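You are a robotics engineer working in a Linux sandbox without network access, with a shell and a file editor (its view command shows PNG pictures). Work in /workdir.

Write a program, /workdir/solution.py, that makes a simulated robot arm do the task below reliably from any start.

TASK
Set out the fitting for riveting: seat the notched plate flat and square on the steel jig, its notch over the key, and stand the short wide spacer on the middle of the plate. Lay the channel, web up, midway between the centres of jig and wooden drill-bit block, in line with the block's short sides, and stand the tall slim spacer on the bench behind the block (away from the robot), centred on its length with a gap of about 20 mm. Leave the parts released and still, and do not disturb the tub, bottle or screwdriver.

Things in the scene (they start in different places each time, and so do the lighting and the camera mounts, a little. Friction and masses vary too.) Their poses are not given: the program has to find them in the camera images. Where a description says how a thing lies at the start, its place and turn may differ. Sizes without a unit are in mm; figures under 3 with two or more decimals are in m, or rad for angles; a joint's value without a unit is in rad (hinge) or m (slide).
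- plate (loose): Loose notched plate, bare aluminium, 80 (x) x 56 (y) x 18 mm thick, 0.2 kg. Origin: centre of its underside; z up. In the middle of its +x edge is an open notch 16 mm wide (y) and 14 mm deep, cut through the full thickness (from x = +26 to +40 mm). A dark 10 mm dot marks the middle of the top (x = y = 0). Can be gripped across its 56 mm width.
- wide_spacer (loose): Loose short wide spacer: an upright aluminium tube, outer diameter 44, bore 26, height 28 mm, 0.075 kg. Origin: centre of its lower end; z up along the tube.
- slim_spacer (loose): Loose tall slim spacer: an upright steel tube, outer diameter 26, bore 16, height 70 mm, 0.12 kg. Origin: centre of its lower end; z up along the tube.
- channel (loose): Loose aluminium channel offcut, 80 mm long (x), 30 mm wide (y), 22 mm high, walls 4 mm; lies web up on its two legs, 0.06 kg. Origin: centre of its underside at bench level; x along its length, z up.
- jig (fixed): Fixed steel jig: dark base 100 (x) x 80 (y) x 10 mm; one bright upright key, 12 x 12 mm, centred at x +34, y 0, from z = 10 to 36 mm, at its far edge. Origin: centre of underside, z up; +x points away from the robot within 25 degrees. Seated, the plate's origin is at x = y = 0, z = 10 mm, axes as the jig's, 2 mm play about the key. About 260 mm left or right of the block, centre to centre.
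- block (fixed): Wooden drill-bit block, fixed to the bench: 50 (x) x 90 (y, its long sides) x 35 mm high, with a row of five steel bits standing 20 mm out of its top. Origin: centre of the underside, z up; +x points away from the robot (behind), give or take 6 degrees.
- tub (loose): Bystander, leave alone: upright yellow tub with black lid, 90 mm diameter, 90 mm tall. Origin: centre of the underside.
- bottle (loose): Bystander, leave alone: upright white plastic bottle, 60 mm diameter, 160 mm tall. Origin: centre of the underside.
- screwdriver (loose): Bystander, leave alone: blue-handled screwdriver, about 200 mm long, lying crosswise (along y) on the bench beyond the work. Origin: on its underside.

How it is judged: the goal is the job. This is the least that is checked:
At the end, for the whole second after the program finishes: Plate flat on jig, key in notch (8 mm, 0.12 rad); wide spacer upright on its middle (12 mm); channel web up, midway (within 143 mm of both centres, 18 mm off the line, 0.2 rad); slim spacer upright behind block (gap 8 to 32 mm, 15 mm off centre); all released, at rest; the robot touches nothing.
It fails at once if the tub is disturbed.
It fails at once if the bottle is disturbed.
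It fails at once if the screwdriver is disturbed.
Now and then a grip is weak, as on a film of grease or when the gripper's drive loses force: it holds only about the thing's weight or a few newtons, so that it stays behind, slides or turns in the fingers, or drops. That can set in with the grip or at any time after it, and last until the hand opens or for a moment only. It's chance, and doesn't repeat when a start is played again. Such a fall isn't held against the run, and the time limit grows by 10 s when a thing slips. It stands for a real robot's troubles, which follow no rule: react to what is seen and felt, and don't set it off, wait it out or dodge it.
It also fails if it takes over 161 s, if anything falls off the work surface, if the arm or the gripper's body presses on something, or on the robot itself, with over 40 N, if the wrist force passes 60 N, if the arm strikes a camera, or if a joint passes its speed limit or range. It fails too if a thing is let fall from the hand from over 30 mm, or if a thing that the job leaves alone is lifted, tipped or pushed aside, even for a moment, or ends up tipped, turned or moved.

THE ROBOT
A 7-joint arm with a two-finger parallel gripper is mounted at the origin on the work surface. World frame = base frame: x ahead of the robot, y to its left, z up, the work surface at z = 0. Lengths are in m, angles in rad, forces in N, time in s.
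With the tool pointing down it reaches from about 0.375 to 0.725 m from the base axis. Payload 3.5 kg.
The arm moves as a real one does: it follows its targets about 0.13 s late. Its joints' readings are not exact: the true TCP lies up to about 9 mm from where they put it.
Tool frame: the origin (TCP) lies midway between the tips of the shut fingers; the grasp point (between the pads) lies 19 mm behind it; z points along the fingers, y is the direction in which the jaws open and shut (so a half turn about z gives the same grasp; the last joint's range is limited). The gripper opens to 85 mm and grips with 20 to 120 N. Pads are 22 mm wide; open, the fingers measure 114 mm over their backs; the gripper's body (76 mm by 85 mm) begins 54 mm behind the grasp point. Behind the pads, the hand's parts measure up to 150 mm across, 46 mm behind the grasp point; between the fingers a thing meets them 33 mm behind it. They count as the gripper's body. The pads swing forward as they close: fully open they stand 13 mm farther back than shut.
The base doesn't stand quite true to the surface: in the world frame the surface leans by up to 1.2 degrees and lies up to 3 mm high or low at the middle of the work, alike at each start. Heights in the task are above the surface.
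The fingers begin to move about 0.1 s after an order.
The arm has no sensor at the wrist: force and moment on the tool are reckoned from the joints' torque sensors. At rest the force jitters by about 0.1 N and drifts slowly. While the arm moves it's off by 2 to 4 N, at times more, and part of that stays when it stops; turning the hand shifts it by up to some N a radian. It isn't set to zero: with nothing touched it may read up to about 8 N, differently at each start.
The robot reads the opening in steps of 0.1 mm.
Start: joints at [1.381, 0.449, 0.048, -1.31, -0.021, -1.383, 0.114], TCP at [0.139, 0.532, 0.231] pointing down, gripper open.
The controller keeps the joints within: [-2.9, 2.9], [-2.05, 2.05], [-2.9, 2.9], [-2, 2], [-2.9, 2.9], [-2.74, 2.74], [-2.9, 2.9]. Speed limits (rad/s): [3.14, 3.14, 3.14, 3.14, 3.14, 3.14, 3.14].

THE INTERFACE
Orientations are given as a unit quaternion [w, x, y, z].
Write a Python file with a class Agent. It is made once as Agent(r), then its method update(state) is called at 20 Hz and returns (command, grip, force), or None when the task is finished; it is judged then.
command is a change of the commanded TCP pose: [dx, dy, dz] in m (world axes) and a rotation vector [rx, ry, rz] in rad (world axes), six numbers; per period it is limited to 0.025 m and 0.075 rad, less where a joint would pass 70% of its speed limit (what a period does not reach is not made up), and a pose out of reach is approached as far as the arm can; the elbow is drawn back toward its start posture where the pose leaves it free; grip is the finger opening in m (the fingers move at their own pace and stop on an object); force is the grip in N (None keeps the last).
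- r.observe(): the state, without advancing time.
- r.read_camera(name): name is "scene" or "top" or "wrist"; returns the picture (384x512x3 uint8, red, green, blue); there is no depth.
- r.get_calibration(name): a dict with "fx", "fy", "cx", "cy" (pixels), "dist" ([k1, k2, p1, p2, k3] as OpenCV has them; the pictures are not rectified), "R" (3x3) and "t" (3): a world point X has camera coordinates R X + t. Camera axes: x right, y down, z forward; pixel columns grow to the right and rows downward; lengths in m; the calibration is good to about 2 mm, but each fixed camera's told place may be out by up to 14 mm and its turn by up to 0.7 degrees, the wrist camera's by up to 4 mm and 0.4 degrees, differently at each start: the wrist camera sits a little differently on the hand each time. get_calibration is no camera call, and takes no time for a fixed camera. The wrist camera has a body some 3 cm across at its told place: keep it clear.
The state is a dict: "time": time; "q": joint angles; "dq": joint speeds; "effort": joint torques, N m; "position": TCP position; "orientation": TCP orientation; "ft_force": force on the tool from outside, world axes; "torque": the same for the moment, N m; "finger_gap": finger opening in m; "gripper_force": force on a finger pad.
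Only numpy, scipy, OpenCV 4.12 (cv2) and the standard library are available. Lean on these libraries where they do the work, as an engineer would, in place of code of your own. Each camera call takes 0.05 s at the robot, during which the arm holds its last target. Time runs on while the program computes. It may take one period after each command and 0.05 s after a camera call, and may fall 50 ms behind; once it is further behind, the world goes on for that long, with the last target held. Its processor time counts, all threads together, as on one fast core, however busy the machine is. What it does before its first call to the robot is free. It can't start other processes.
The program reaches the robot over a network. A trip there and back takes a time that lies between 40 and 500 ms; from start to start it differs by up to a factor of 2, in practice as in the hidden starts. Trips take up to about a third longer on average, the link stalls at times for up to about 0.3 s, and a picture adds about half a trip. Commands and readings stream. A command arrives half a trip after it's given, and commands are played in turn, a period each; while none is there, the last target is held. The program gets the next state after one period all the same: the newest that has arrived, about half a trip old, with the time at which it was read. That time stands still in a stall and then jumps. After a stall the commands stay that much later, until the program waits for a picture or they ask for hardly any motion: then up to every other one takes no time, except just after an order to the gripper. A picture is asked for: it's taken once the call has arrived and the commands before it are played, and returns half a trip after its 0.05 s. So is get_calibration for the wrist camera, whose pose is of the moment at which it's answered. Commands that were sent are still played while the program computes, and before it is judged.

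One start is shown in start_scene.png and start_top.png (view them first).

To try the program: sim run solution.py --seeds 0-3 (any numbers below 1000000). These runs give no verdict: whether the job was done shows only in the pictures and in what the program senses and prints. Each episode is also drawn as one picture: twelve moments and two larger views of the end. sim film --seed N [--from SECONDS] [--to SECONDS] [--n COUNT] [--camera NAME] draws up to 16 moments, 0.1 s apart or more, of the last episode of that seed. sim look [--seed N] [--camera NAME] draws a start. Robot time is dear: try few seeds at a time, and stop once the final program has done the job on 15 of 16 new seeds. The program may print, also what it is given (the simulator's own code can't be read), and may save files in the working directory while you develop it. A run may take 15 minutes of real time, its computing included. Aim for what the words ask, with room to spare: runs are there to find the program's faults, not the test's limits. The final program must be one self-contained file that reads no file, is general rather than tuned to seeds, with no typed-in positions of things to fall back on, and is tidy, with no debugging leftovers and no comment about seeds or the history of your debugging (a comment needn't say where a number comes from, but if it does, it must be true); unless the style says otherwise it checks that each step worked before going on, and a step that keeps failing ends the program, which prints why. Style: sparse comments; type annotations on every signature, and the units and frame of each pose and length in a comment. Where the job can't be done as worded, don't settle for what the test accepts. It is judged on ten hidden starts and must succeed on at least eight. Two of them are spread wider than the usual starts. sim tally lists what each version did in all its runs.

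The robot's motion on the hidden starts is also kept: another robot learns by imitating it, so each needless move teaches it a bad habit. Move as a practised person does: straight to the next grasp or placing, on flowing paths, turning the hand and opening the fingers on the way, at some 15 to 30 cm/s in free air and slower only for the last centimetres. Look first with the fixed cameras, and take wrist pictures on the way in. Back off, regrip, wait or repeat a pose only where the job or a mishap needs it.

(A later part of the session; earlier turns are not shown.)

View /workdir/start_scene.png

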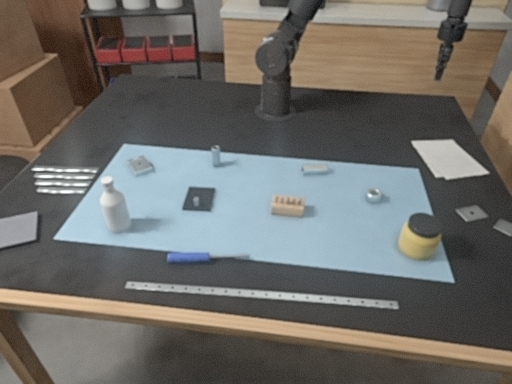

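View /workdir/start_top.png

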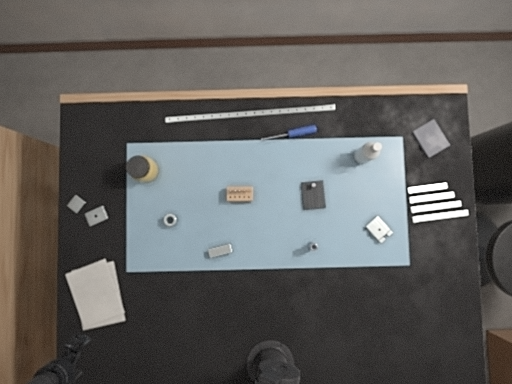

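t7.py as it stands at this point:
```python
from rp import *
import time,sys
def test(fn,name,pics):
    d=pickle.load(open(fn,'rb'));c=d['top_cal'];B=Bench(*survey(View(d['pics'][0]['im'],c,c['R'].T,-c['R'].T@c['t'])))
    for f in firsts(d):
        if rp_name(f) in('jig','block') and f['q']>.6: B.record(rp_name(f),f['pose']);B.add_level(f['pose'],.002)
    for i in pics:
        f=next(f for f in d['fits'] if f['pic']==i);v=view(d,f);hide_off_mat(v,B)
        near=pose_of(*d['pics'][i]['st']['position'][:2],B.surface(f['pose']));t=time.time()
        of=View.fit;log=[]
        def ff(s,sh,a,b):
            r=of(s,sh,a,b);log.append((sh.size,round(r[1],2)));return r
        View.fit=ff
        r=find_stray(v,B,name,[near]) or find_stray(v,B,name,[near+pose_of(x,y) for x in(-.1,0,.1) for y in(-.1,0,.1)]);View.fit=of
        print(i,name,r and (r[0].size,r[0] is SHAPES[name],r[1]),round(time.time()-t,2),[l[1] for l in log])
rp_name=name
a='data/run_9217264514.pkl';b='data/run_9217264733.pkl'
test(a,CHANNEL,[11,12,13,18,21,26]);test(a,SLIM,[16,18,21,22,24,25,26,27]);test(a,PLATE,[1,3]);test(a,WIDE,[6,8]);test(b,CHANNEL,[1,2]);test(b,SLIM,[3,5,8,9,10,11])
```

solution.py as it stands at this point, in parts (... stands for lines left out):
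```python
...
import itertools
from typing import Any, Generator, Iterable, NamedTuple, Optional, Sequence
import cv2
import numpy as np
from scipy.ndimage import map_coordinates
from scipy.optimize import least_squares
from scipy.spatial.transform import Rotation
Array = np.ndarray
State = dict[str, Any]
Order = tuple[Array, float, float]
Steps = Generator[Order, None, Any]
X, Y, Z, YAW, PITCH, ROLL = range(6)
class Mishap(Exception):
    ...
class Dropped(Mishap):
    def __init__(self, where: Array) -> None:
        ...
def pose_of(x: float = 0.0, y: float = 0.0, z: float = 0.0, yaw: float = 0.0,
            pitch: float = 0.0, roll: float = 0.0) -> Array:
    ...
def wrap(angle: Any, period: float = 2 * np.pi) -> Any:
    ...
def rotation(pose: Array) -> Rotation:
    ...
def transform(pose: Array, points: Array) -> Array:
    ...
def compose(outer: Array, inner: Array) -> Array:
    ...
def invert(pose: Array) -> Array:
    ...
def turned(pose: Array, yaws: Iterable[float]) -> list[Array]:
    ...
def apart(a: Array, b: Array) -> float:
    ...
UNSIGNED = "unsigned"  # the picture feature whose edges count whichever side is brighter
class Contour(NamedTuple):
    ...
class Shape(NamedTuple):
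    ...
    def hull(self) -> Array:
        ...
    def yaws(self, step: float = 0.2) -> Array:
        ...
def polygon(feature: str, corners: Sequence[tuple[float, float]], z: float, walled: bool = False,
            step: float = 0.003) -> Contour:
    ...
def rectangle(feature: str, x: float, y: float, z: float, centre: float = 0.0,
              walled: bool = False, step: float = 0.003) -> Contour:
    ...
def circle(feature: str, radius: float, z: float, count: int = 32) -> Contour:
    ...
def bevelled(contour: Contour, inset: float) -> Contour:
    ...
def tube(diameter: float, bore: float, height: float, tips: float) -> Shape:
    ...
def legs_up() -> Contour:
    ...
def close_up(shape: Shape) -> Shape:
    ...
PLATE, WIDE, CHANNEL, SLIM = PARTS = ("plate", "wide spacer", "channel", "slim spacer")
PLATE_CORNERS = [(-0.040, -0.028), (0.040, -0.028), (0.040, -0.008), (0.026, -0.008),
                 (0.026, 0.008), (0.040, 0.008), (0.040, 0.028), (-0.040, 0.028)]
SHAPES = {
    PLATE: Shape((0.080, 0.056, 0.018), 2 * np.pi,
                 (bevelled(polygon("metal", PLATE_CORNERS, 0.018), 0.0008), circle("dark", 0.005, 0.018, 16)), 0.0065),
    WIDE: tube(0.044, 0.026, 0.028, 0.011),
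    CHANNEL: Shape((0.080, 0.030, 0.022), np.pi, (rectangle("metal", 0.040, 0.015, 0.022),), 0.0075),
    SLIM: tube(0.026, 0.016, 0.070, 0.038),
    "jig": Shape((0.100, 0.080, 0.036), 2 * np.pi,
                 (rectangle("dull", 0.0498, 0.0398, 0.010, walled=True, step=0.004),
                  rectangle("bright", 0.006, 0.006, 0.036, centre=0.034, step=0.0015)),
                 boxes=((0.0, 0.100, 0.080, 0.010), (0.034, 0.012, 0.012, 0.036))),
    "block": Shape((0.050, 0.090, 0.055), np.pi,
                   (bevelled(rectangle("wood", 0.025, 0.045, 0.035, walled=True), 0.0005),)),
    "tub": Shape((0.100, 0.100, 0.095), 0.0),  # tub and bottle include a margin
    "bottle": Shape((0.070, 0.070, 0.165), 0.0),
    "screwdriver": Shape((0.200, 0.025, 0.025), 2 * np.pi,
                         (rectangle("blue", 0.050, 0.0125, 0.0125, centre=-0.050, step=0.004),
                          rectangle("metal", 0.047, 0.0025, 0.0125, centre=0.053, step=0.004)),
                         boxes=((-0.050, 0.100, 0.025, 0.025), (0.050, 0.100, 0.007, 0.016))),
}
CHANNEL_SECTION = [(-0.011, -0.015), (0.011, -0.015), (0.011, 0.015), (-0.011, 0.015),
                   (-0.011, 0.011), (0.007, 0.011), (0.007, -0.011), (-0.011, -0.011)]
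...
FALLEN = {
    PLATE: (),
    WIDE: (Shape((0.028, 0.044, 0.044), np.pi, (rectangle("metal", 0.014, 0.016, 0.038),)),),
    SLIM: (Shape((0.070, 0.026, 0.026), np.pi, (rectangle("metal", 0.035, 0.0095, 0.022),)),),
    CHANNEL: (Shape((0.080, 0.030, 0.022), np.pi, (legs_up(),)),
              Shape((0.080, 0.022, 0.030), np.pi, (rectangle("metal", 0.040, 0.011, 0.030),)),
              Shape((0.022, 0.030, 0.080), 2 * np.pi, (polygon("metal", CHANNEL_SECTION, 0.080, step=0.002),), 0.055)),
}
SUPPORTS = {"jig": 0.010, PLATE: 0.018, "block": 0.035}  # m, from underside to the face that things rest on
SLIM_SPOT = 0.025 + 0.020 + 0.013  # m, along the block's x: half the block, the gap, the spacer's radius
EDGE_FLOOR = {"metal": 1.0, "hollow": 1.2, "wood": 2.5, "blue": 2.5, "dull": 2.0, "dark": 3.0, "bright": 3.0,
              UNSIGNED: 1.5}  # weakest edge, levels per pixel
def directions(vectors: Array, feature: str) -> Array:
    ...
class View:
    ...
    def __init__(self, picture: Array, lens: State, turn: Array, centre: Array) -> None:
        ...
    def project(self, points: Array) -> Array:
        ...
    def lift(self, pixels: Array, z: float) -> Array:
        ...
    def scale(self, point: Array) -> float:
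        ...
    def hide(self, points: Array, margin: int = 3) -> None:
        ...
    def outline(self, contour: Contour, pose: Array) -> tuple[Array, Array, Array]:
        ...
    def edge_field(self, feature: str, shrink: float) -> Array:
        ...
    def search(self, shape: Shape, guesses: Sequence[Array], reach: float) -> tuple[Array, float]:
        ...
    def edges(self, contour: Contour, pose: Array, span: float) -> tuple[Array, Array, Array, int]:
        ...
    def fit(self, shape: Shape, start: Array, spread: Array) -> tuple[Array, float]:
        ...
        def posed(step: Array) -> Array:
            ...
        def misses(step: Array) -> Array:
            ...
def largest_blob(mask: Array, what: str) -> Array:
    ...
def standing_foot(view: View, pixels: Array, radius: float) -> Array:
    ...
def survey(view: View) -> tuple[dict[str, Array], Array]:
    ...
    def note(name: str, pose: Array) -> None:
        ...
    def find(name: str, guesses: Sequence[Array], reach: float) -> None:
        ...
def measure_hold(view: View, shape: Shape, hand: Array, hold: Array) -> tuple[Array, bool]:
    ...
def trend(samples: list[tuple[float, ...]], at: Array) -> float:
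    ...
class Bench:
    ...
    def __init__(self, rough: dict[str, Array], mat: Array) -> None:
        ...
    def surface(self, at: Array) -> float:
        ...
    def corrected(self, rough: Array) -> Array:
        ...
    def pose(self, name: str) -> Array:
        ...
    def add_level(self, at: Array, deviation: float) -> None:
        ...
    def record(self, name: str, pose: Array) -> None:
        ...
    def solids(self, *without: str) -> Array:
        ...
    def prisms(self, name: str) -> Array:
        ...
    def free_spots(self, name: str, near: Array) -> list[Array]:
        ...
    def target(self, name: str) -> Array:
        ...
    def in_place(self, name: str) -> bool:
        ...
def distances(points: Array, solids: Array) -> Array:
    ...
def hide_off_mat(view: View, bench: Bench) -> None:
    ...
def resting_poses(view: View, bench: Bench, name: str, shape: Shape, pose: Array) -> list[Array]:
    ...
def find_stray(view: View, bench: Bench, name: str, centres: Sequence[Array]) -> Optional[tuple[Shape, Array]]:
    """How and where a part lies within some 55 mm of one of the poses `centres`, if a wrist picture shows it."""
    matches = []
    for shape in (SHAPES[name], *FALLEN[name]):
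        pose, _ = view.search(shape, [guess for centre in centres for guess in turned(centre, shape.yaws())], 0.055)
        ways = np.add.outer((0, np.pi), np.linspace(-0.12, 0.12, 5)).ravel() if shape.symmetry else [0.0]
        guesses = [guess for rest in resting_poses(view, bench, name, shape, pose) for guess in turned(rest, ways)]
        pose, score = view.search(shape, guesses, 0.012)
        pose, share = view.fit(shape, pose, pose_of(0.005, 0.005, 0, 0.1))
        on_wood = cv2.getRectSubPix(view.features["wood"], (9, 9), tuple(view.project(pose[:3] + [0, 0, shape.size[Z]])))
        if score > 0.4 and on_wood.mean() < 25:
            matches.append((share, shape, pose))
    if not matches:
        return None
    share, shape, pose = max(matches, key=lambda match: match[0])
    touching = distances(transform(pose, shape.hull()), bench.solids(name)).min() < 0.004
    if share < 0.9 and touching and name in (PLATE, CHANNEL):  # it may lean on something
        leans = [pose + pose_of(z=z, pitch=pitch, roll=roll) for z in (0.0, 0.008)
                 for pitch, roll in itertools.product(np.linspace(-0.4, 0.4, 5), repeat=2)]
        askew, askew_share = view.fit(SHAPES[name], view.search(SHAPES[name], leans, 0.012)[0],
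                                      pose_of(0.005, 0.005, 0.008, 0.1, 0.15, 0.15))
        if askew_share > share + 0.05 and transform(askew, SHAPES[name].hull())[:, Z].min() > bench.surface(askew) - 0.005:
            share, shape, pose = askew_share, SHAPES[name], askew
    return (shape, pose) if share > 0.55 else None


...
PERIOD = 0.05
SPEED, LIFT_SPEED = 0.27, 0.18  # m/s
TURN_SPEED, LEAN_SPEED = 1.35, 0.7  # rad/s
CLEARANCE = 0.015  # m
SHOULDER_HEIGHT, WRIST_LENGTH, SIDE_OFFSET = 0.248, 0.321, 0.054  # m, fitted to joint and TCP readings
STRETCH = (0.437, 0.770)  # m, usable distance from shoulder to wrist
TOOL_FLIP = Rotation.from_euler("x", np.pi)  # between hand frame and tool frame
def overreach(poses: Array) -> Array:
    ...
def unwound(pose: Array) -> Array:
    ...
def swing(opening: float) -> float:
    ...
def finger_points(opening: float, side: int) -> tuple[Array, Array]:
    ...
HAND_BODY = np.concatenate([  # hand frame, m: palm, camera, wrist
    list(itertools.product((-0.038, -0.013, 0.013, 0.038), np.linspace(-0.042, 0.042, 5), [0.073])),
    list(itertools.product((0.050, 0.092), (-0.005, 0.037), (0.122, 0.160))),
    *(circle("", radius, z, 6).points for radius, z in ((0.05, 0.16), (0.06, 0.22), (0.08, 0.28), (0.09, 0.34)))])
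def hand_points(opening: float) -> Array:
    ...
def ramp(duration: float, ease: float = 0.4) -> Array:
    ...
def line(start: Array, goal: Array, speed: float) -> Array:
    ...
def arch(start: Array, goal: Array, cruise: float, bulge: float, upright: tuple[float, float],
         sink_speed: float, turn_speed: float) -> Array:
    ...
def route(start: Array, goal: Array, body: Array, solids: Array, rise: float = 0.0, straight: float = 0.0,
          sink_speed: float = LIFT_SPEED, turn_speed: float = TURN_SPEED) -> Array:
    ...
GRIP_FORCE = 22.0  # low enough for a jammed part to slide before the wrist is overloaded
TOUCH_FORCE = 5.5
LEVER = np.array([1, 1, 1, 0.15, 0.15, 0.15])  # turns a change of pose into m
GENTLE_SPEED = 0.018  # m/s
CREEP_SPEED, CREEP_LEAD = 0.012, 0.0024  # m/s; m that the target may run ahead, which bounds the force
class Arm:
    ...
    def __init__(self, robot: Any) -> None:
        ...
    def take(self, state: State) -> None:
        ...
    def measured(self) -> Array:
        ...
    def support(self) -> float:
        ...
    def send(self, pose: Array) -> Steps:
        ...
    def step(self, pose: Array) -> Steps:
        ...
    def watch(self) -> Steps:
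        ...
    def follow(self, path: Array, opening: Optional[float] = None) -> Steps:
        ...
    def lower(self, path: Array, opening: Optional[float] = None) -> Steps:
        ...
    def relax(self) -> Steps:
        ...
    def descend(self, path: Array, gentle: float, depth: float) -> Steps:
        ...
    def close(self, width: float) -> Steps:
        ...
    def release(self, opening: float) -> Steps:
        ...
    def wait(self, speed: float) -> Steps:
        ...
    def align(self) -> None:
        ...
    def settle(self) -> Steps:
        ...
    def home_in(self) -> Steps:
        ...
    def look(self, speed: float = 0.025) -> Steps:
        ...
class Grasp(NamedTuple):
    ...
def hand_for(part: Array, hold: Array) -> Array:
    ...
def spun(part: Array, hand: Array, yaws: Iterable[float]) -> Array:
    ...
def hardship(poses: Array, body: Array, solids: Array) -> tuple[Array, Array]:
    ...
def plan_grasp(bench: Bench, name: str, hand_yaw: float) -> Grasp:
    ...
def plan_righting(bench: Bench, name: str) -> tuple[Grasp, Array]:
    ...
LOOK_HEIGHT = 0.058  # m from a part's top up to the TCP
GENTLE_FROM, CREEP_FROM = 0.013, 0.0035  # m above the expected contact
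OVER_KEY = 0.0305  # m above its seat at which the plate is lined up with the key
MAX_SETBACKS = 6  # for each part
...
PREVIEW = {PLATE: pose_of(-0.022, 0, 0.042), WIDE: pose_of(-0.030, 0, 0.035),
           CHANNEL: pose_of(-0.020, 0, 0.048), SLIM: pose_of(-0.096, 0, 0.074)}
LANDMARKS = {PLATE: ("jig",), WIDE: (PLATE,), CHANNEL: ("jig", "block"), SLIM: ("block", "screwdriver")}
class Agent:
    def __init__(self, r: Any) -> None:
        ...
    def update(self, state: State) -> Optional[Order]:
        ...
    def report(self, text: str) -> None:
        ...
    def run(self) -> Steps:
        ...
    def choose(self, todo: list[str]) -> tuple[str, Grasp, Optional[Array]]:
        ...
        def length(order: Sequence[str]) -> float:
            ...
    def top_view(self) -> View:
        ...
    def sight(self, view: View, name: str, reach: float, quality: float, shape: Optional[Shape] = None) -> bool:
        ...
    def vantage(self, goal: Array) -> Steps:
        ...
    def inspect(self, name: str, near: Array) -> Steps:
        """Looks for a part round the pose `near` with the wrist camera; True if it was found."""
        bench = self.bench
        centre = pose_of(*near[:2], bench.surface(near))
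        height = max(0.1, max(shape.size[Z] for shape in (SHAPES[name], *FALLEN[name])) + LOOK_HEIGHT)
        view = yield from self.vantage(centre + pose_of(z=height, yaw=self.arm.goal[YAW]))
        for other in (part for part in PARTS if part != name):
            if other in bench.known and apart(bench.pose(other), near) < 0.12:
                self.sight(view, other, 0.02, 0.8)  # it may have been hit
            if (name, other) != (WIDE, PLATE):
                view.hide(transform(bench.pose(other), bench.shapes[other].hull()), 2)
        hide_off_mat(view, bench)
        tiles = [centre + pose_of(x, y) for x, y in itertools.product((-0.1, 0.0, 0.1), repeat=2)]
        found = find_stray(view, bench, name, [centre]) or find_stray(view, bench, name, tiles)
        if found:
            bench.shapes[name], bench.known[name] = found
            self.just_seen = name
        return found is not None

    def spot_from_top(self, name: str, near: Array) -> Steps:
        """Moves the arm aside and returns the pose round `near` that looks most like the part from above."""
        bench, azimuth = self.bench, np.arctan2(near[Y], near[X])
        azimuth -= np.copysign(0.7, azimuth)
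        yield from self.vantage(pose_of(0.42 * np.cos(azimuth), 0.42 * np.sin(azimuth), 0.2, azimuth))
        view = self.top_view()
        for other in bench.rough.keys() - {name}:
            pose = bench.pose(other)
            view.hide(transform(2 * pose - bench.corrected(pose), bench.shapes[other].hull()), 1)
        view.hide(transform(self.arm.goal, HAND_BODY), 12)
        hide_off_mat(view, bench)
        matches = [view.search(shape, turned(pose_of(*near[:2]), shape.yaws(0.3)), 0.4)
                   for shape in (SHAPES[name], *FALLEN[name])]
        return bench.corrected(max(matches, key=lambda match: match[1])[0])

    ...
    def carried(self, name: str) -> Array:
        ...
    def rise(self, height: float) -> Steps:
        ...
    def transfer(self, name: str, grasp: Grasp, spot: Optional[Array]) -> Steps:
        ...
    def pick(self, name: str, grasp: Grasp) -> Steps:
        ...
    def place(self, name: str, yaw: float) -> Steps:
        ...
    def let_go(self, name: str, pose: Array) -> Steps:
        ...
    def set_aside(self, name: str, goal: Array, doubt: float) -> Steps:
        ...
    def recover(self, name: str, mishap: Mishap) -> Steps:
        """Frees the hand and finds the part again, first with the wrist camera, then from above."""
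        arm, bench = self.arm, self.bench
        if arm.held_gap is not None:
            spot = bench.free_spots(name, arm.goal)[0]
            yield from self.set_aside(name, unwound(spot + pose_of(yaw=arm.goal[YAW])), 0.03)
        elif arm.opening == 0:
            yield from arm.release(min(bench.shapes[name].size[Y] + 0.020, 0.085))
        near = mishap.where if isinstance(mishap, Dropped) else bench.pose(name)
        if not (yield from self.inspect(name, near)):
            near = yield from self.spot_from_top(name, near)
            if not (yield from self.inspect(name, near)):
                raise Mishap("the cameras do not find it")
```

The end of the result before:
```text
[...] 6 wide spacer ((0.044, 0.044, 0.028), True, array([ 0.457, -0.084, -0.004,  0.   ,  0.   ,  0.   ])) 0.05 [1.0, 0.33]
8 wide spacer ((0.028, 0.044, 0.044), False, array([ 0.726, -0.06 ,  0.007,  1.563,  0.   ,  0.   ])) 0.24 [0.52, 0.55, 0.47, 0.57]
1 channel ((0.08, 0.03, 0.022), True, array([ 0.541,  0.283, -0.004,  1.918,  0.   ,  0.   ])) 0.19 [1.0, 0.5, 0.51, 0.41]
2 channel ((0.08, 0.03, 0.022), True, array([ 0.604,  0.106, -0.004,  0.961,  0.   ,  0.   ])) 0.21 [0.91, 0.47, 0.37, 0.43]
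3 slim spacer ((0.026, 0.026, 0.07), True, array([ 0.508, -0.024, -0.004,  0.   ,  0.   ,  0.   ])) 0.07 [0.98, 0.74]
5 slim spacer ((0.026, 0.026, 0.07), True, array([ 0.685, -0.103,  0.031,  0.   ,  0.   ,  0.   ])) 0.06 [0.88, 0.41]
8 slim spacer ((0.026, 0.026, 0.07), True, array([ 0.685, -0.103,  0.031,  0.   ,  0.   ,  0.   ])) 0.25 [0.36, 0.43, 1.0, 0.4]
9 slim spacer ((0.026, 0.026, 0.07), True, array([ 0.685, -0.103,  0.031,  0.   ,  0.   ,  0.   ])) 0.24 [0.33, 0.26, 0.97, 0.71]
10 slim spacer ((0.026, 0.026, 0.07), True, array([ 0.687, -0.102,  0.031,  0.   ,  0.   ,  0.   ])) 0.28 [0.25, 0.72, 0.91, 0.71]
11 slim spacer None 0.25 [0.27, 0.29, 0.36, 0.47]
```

```bash
cd /workdir; python3 - <<'E'
exec(open('ed.py').read())
rep('''        on_wood = cv2.getRectSubPix(view.features["wood"], (9, 9), tuple(view.project(pose[:3] + [0, 0, shape.size[Z]])))
        if score > 0.4 and on_wood.mean() < 25:
            matches.append((share, shape, pose))
''','''        face = view.project(transform(pose, 0.8 * shape.contours[0].points + [0, 0, 0.2 * shape.size[Z]]))
        wood = map_coordinates(view.features["wood"], face.T[::-1], order=0, cval=255)
        if score > 0.45 and np.mean(wood > 25) < 0.3:
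            matches.append((share + score, share, shape, pose))
        LOG.append(f"{score:.2f}/{share:.2f}/{np.mean(wood > 25):.1f}")
''')
rep("    share, shape, pose = max(matches","    _, share, shape, pose = max(matches")
rep("if share > 0.55 else None","if share > 0.5 else None")
rep('''        hide_off_mat(view, bench)
        tiles''','''        for other in ("screwdriver", "tub", "bottle"):
            view.hide(transform(bench.pose(other), SHAPES[other].hull()), 0)
        hide_off_mat(view, bench)
        tiles''')
s+="LOG=[]\n"
save()
t=open('t7.py').read()
t=t.replace("hide_off_mat(v,B)","hide_off_mat(v,B);[v.hide(transform(B.pose(o),SHAPES[o].hull()),0) for o in('screwdriver','tub','bottle')];S.LOG.clear()\n        if name==WIDE and i==8: B.known[PLATE]=B.target(PLATE)").replace("[l[1] for l in log]","' '.join(S.LOG)")
open('t7.py','w').write(t)
E
python3 t7.py; sed -i '/LOG/d' solution.py
```

```text
11 channel ((0.08, 0.03, 0.022), True, array([ 0.417, -0.437, -0.005,  1.359,  0.   ,  0.   ])) 0.21 0.84/0.86/0.0 0.44/0.57/0.0 0.62/0.60/0.0 0.43/0.59/0.0
12 channel ((0.08, 0.03, 0.022), False, array([ 0.476, -0.182, -0.004,  0.883,  0.   ,  0.   ])) 0.21 0.71/0.82/0.0 0.79/1.00/0.0 0.64/0.49/0.0 0.48/0.60/0.0
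13 channel ((0.08, 0.03, 0.022), False, array([ 0.477, -0.184, -0.004,  0.883,  0.   ,  0.   ])) 0.22 0.74/0.84/0.0 0.78/1.00/0.0 0.60/0.66/0.0 0.26/0.29/0.0
18 channel None 1.07 0.45/0.38/0.6 0.40/0.38/0.9 0.53/0.53/0.8 0.48/0.47/1.0 0.45/0.50/0.6 0.38/0.38/0.9 0.54/0.50/0.8 0.65/0.53/1.0
21 channel None 0.96 0.15/0.00/0.0 0.08/0.00/0.0 0.14/0.00/0.0 0.14/0.00/0.0 0.28/0.00/0.0 0.18/0.33/0.0 0.26/0.00/0.0 0.37/0.63/0.0
26 channel ((0.08, 0.03, 0.022), True, array([ 0.68 ,  0.059, -0.003,  0.056,  0.   ,  0.   ])) 0.98 0.35/0.39/0.0 0.27/0.25/0.0 0.38/0.38/0.0 0.33/0.39/0.0 0.75/0.91/0.0 0.65/0.91/0.0 0.58/0.59/1.0 0.65/0.60/0.9
16 slim spacer ((0.026, 0.026, 0.07), True, array([ 0.55 ,  0.299, -0.002,  0.   ,  0.   ,  0.   ])) 0.06 0.81/0.95/0.0 0.17/0.24/0.0
18 slim spacer ((0.026, 0.026, 0.07), True, array([0.67 , 0.188, 0.033, 0.   , 0.   , 0.   ])) 0.07 0.70/0.73/0.0 0.57/0.79/1.0
21 slim spacer None 0.23 0.20/0.14/0.1 0.19/0.00/0.0 0.14/0.28/0.0 0.32/0.52/0.0
22 slim spacer None 0.25 0.03/0.00/0.0 0.09/0.31/0.0 0.19/0.43/1.0 0.47/0.75/0.6
24 slim spacer ((0.07, 0.026, 0.026), False, array([ 0.576,  0.154, -0.003,  0.393,  0.   ,  0.   ])) 0.26 0.28/0.27/0.9 0.37/0.40/0.5 0.30/0.30/1.0 0.71/0.84/0.0
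25 slim spacer ((0.07, 0.026, 0.026), False, array([ 0.577,  0.153, -0.003,  0.357,  0.   ,  0.   ])) 0.27 0.30/0.31/1.0 0.43/0.34/0.5 0.29/0.31/1.0 0.70/0.74/0.0
26 slim spacer ((0.07, 0.026, 0.026), False, array([ 0.576,  0.149, -0.003,  0.386,  0.   ,  0.   ])) 0.06 0.24/0.38/0.0 0.63/0.55/0.0
27 slim spacer ((0.026, 0.026, 0.07), True, array([ 0.54 ,  0.193, -0.003,  0.   ,  0.   ,  0.   ])) 0.06 0.76/0.98/0.0 0.18/0.16/0.0
1 plate ((0.08, 0.056, 0.018), True, array([ 0.423,  0.039, -0.003,  5.402,  0.   ,  0.   ])) 0.12 0.77/0.99/0.0
3 plate ((0.08, 0.056, 0.018), True, array([ 0.681, -0.082,  0.007, -0.008,  0.   ,  0.   ])) 0.15 0.84/0.96/0.0
6 wide spacer ((0.044, 0.044, 0.028), True, array([ 0.457, -0.084, -0.004,  0.   ,  0.   ,  0.   ])) 0.05 0.87/1.00/0.0 0.31/0.33/0.0
8 wide spacer ((0.044, 0.044, 0.028), True, array([ 0.667, -0.074,  0.025,  0.   ,  0.   ,  0.   ])) 0.08 0.77/0.91/0.0 0.56/0.68/0.0
1 channel ((0.08, 0.03, 0.022), True, array([ 0.541,  0.283, -0.004,  1.918,  0.   ,  0.   ])) 0.2 0.78/1.00/0.0 0.37/0.50/0.0 0.52/0.51/0.0 0.34/0.41/0.0
2 channel ((0.08, 0.03, 0.022), True, array([ 0.604,  0.106, -0.004,  0.961,  0.   ,  0.   ])) 0.23 0.74/0.91/0.0 0.31/0.47/0.0 0.50/0.37/0.0 0.36/0.43/0.0
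3 slim spacer ((0.026, 0.026, 0.07), True, array([ 0.508, -0.024, -0.004,  0.   ,  0.   ,  0.   ])) 0.07 0.76/0.98/0.0 0.37/0.74/0.0
5 slim spacer ((0.026, 0.026, 0.07), True, array([ 0.685, -0.103,  0.031,  0.   ,  0.   ,  0.   ])) 0.06 0.61/0.88/0.0 0.56/0.41/0.8
8 slim spacer ((0.026, 0.026, 0.07), True, array([ 0.685, -0.103,  0.031,  0.   ,  0.   ,  0.   ])) 0.33 0.30/0.36/1.0 0.55/0.43/0.8 0.72/1.00/0.0 0.55/0.40/0.9
9 slim spacer ((0.026, 0.026, 0.07), True, array([ 0.685, -0.103,  0.031,  0.   ,  0.   ,  0.   ])) 0.25 0.13/0.33/0.0 0.45/0.26/0.6 0.81/0.97/0.0 0.63/0.71/0.5
10 slim spacer ((0.026, 0.026, 0.07), True, array([ 0.687, -0.102,  0.031,  0.   ,  0.   ,  0.   ])) 0.28 0.23/0.25/0.8 0.58/0.72/0.4 0.58/0.91/0.0 0.59/0.71/0.4
11 slim spacer None 0.25 0.23/0.27/0.3 0.35/0.29/0.4 0.34/0.36/0.0 0.59/0.47/0.8
```

```bash
cd /workdir; python3 - <<'E'
exec(open('ed.py').read())
rep('''        if not (yield from self.inspect(name, near)):
            near = yield from self.spot_from_top(name, near)
            if not (yield from self.inspect(name, near)):
                raise Mishap("the cameras do not find it")
''','''        if not (yield from self.inspect(name, near)):
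            near = yield from self.spot_from_top(name, near)
            if not (yield from self.inspect(name, near)):
                raise Mishap("the cameras do not find it")
        if apart(bench.pose(name), near) > 0.05:  # seen at a slant, it is hard to tell which side is up
            yield from self.inspect(name, bench.pose(name))
''')
save()
E
sed 's/dict(PLAN)/{SLIM:17,CHANNEL:24}/' f_drop.py > f1.py; python3 mkdev.py safe f1.py; sim run dev.py --seeds 8-10
```

```text
seed 8: ran (93.97 s, 2.54 s of it while the program computed)
  peaks (forces smoothed over 0.04 s; joint_speed as a share of its limit): {'wrist_N': 56.6, 'joint_speed': 0.4}
  printed:
    data/run_9217578929.pkl
       8.0 s  plate: it has moved in the fingers [ -0.   1.  -9.  -5. -34.   0.]
      11.8 s  plate: placed, 1.3 mm from its target -2.0 [True]
      20.1 s  wide spacer: placed, 0.4 mm from its target -0.4 [True]
    FAULT channel 25.5083 [ 0.523 -0.23   0.051]
      26.3 s  channel: it slipped out of the fingers
      36.3 s  channel: placed, 0.7 mm from its target -0.3 [True, True]
    FAULT slim spacer 40.8167 [0.628 0.203 0.108]
      41.7 s  slim spacer: it slipped out of the fingers
      54.2 s  slim spacer: the fingers closed to 16 mm
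      61.7 s  slim spacer: the fingers closed to 16 mm
      69.1 s  slim spacer: the fingers closed to 16 mm
      76.6 s  slim spacer: the fingers closed to 19 mm
      84.3 s  slim spacer: the fingers closed to 18 mm
      91.9 s  slim spacer: the fingers closed to 12 mm
      91.9 s  giving up: the slim spacer has had 7 setbacks
seed 9: ran (74.23 s, 1.55 s of it while the program computed)
  peaks (forces smoothed over 0.04 s; joint_speed as a share of its limit): {'wrist_N': 33.4, 'joint_speed': 0.53}
  printed:
    data/run_9217579241.pkl
    FAULT channel 6.0333 [0.614 0.124 0.05 ]
       6.7 s  channel: it slipped out of the fingers
    FAULT slim spacer 12.15 [ 0.624 -0.088  0.107]
      12.8 s  slim spacer: it slipped out of the fingers
      19.9 s  slim spacer: the fingers closed to 21 mm
      34.0 s  slim spacer: it has been turned or moved out of the way, and is picked afresh
      43.3 s  slim spacer: placed, 1.9 mm from its target -1.0 [True, True]
      48.3 s  channel: it has moved in the fingers [   9.   -1.    6.   29. -242.    0.]
      50.6 s  channel: placed, 2.4 mm from its target 1.3 [True, True]
      62.8 s  plate: placed, 1.1 mm from its target -1.2 [True]
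      72.2 s  wide spacer: placed, 1.2 mm from its target -1.9 [True]
      72.2 s  all four parts are in place
seed 10: ran (65.18 s, 1.19 s of it while the program computed)
  peaks (forces smoothed over 0.04 s; joint_speed as a share of its limit): {'wrist_N': 13.95, 'joint_speed': 0.5}
  printed:
    data/run_9217578944.pkl
      12.0 s  plate: placed, 0.4 mm from its target -0.2 [True]
      20.3 s  wide spacer: placed, 1.1 mm from its target -2.2 [True]
    FAULT slim spacer 24.625 [ 0.518 -0.139  0.104]
      25.3 s  slim spacer: it slipped out of the fingers
      40.0 s  slim spacer: it has been turned or moved out of the way, and is picked afresh
      49.0 s  slim spacer: placed, 0.9 mm from its target -1.8 [True, True]
    FAULT channel 54.05 [0.557 0.088 0.046]
      54.7 s  channel: it slipped out of the fingers
      61.0 s  channel: it has moved in the fingers [ -0.   3.  -0.  14. -70.   0.]
      63.2 s  channel: placed, 2.5 mm from its target 2.9 [True, True]
      63.2 s  all four parts are in place
seed 8 drawn, picture: /workdir/pics/film_29_8.png
seed 9 drawn, picture: /workdir/pics/film_29_9.png
seed 10 drawn, picture: /workdir/pics/film_29_10.png
3 run
```

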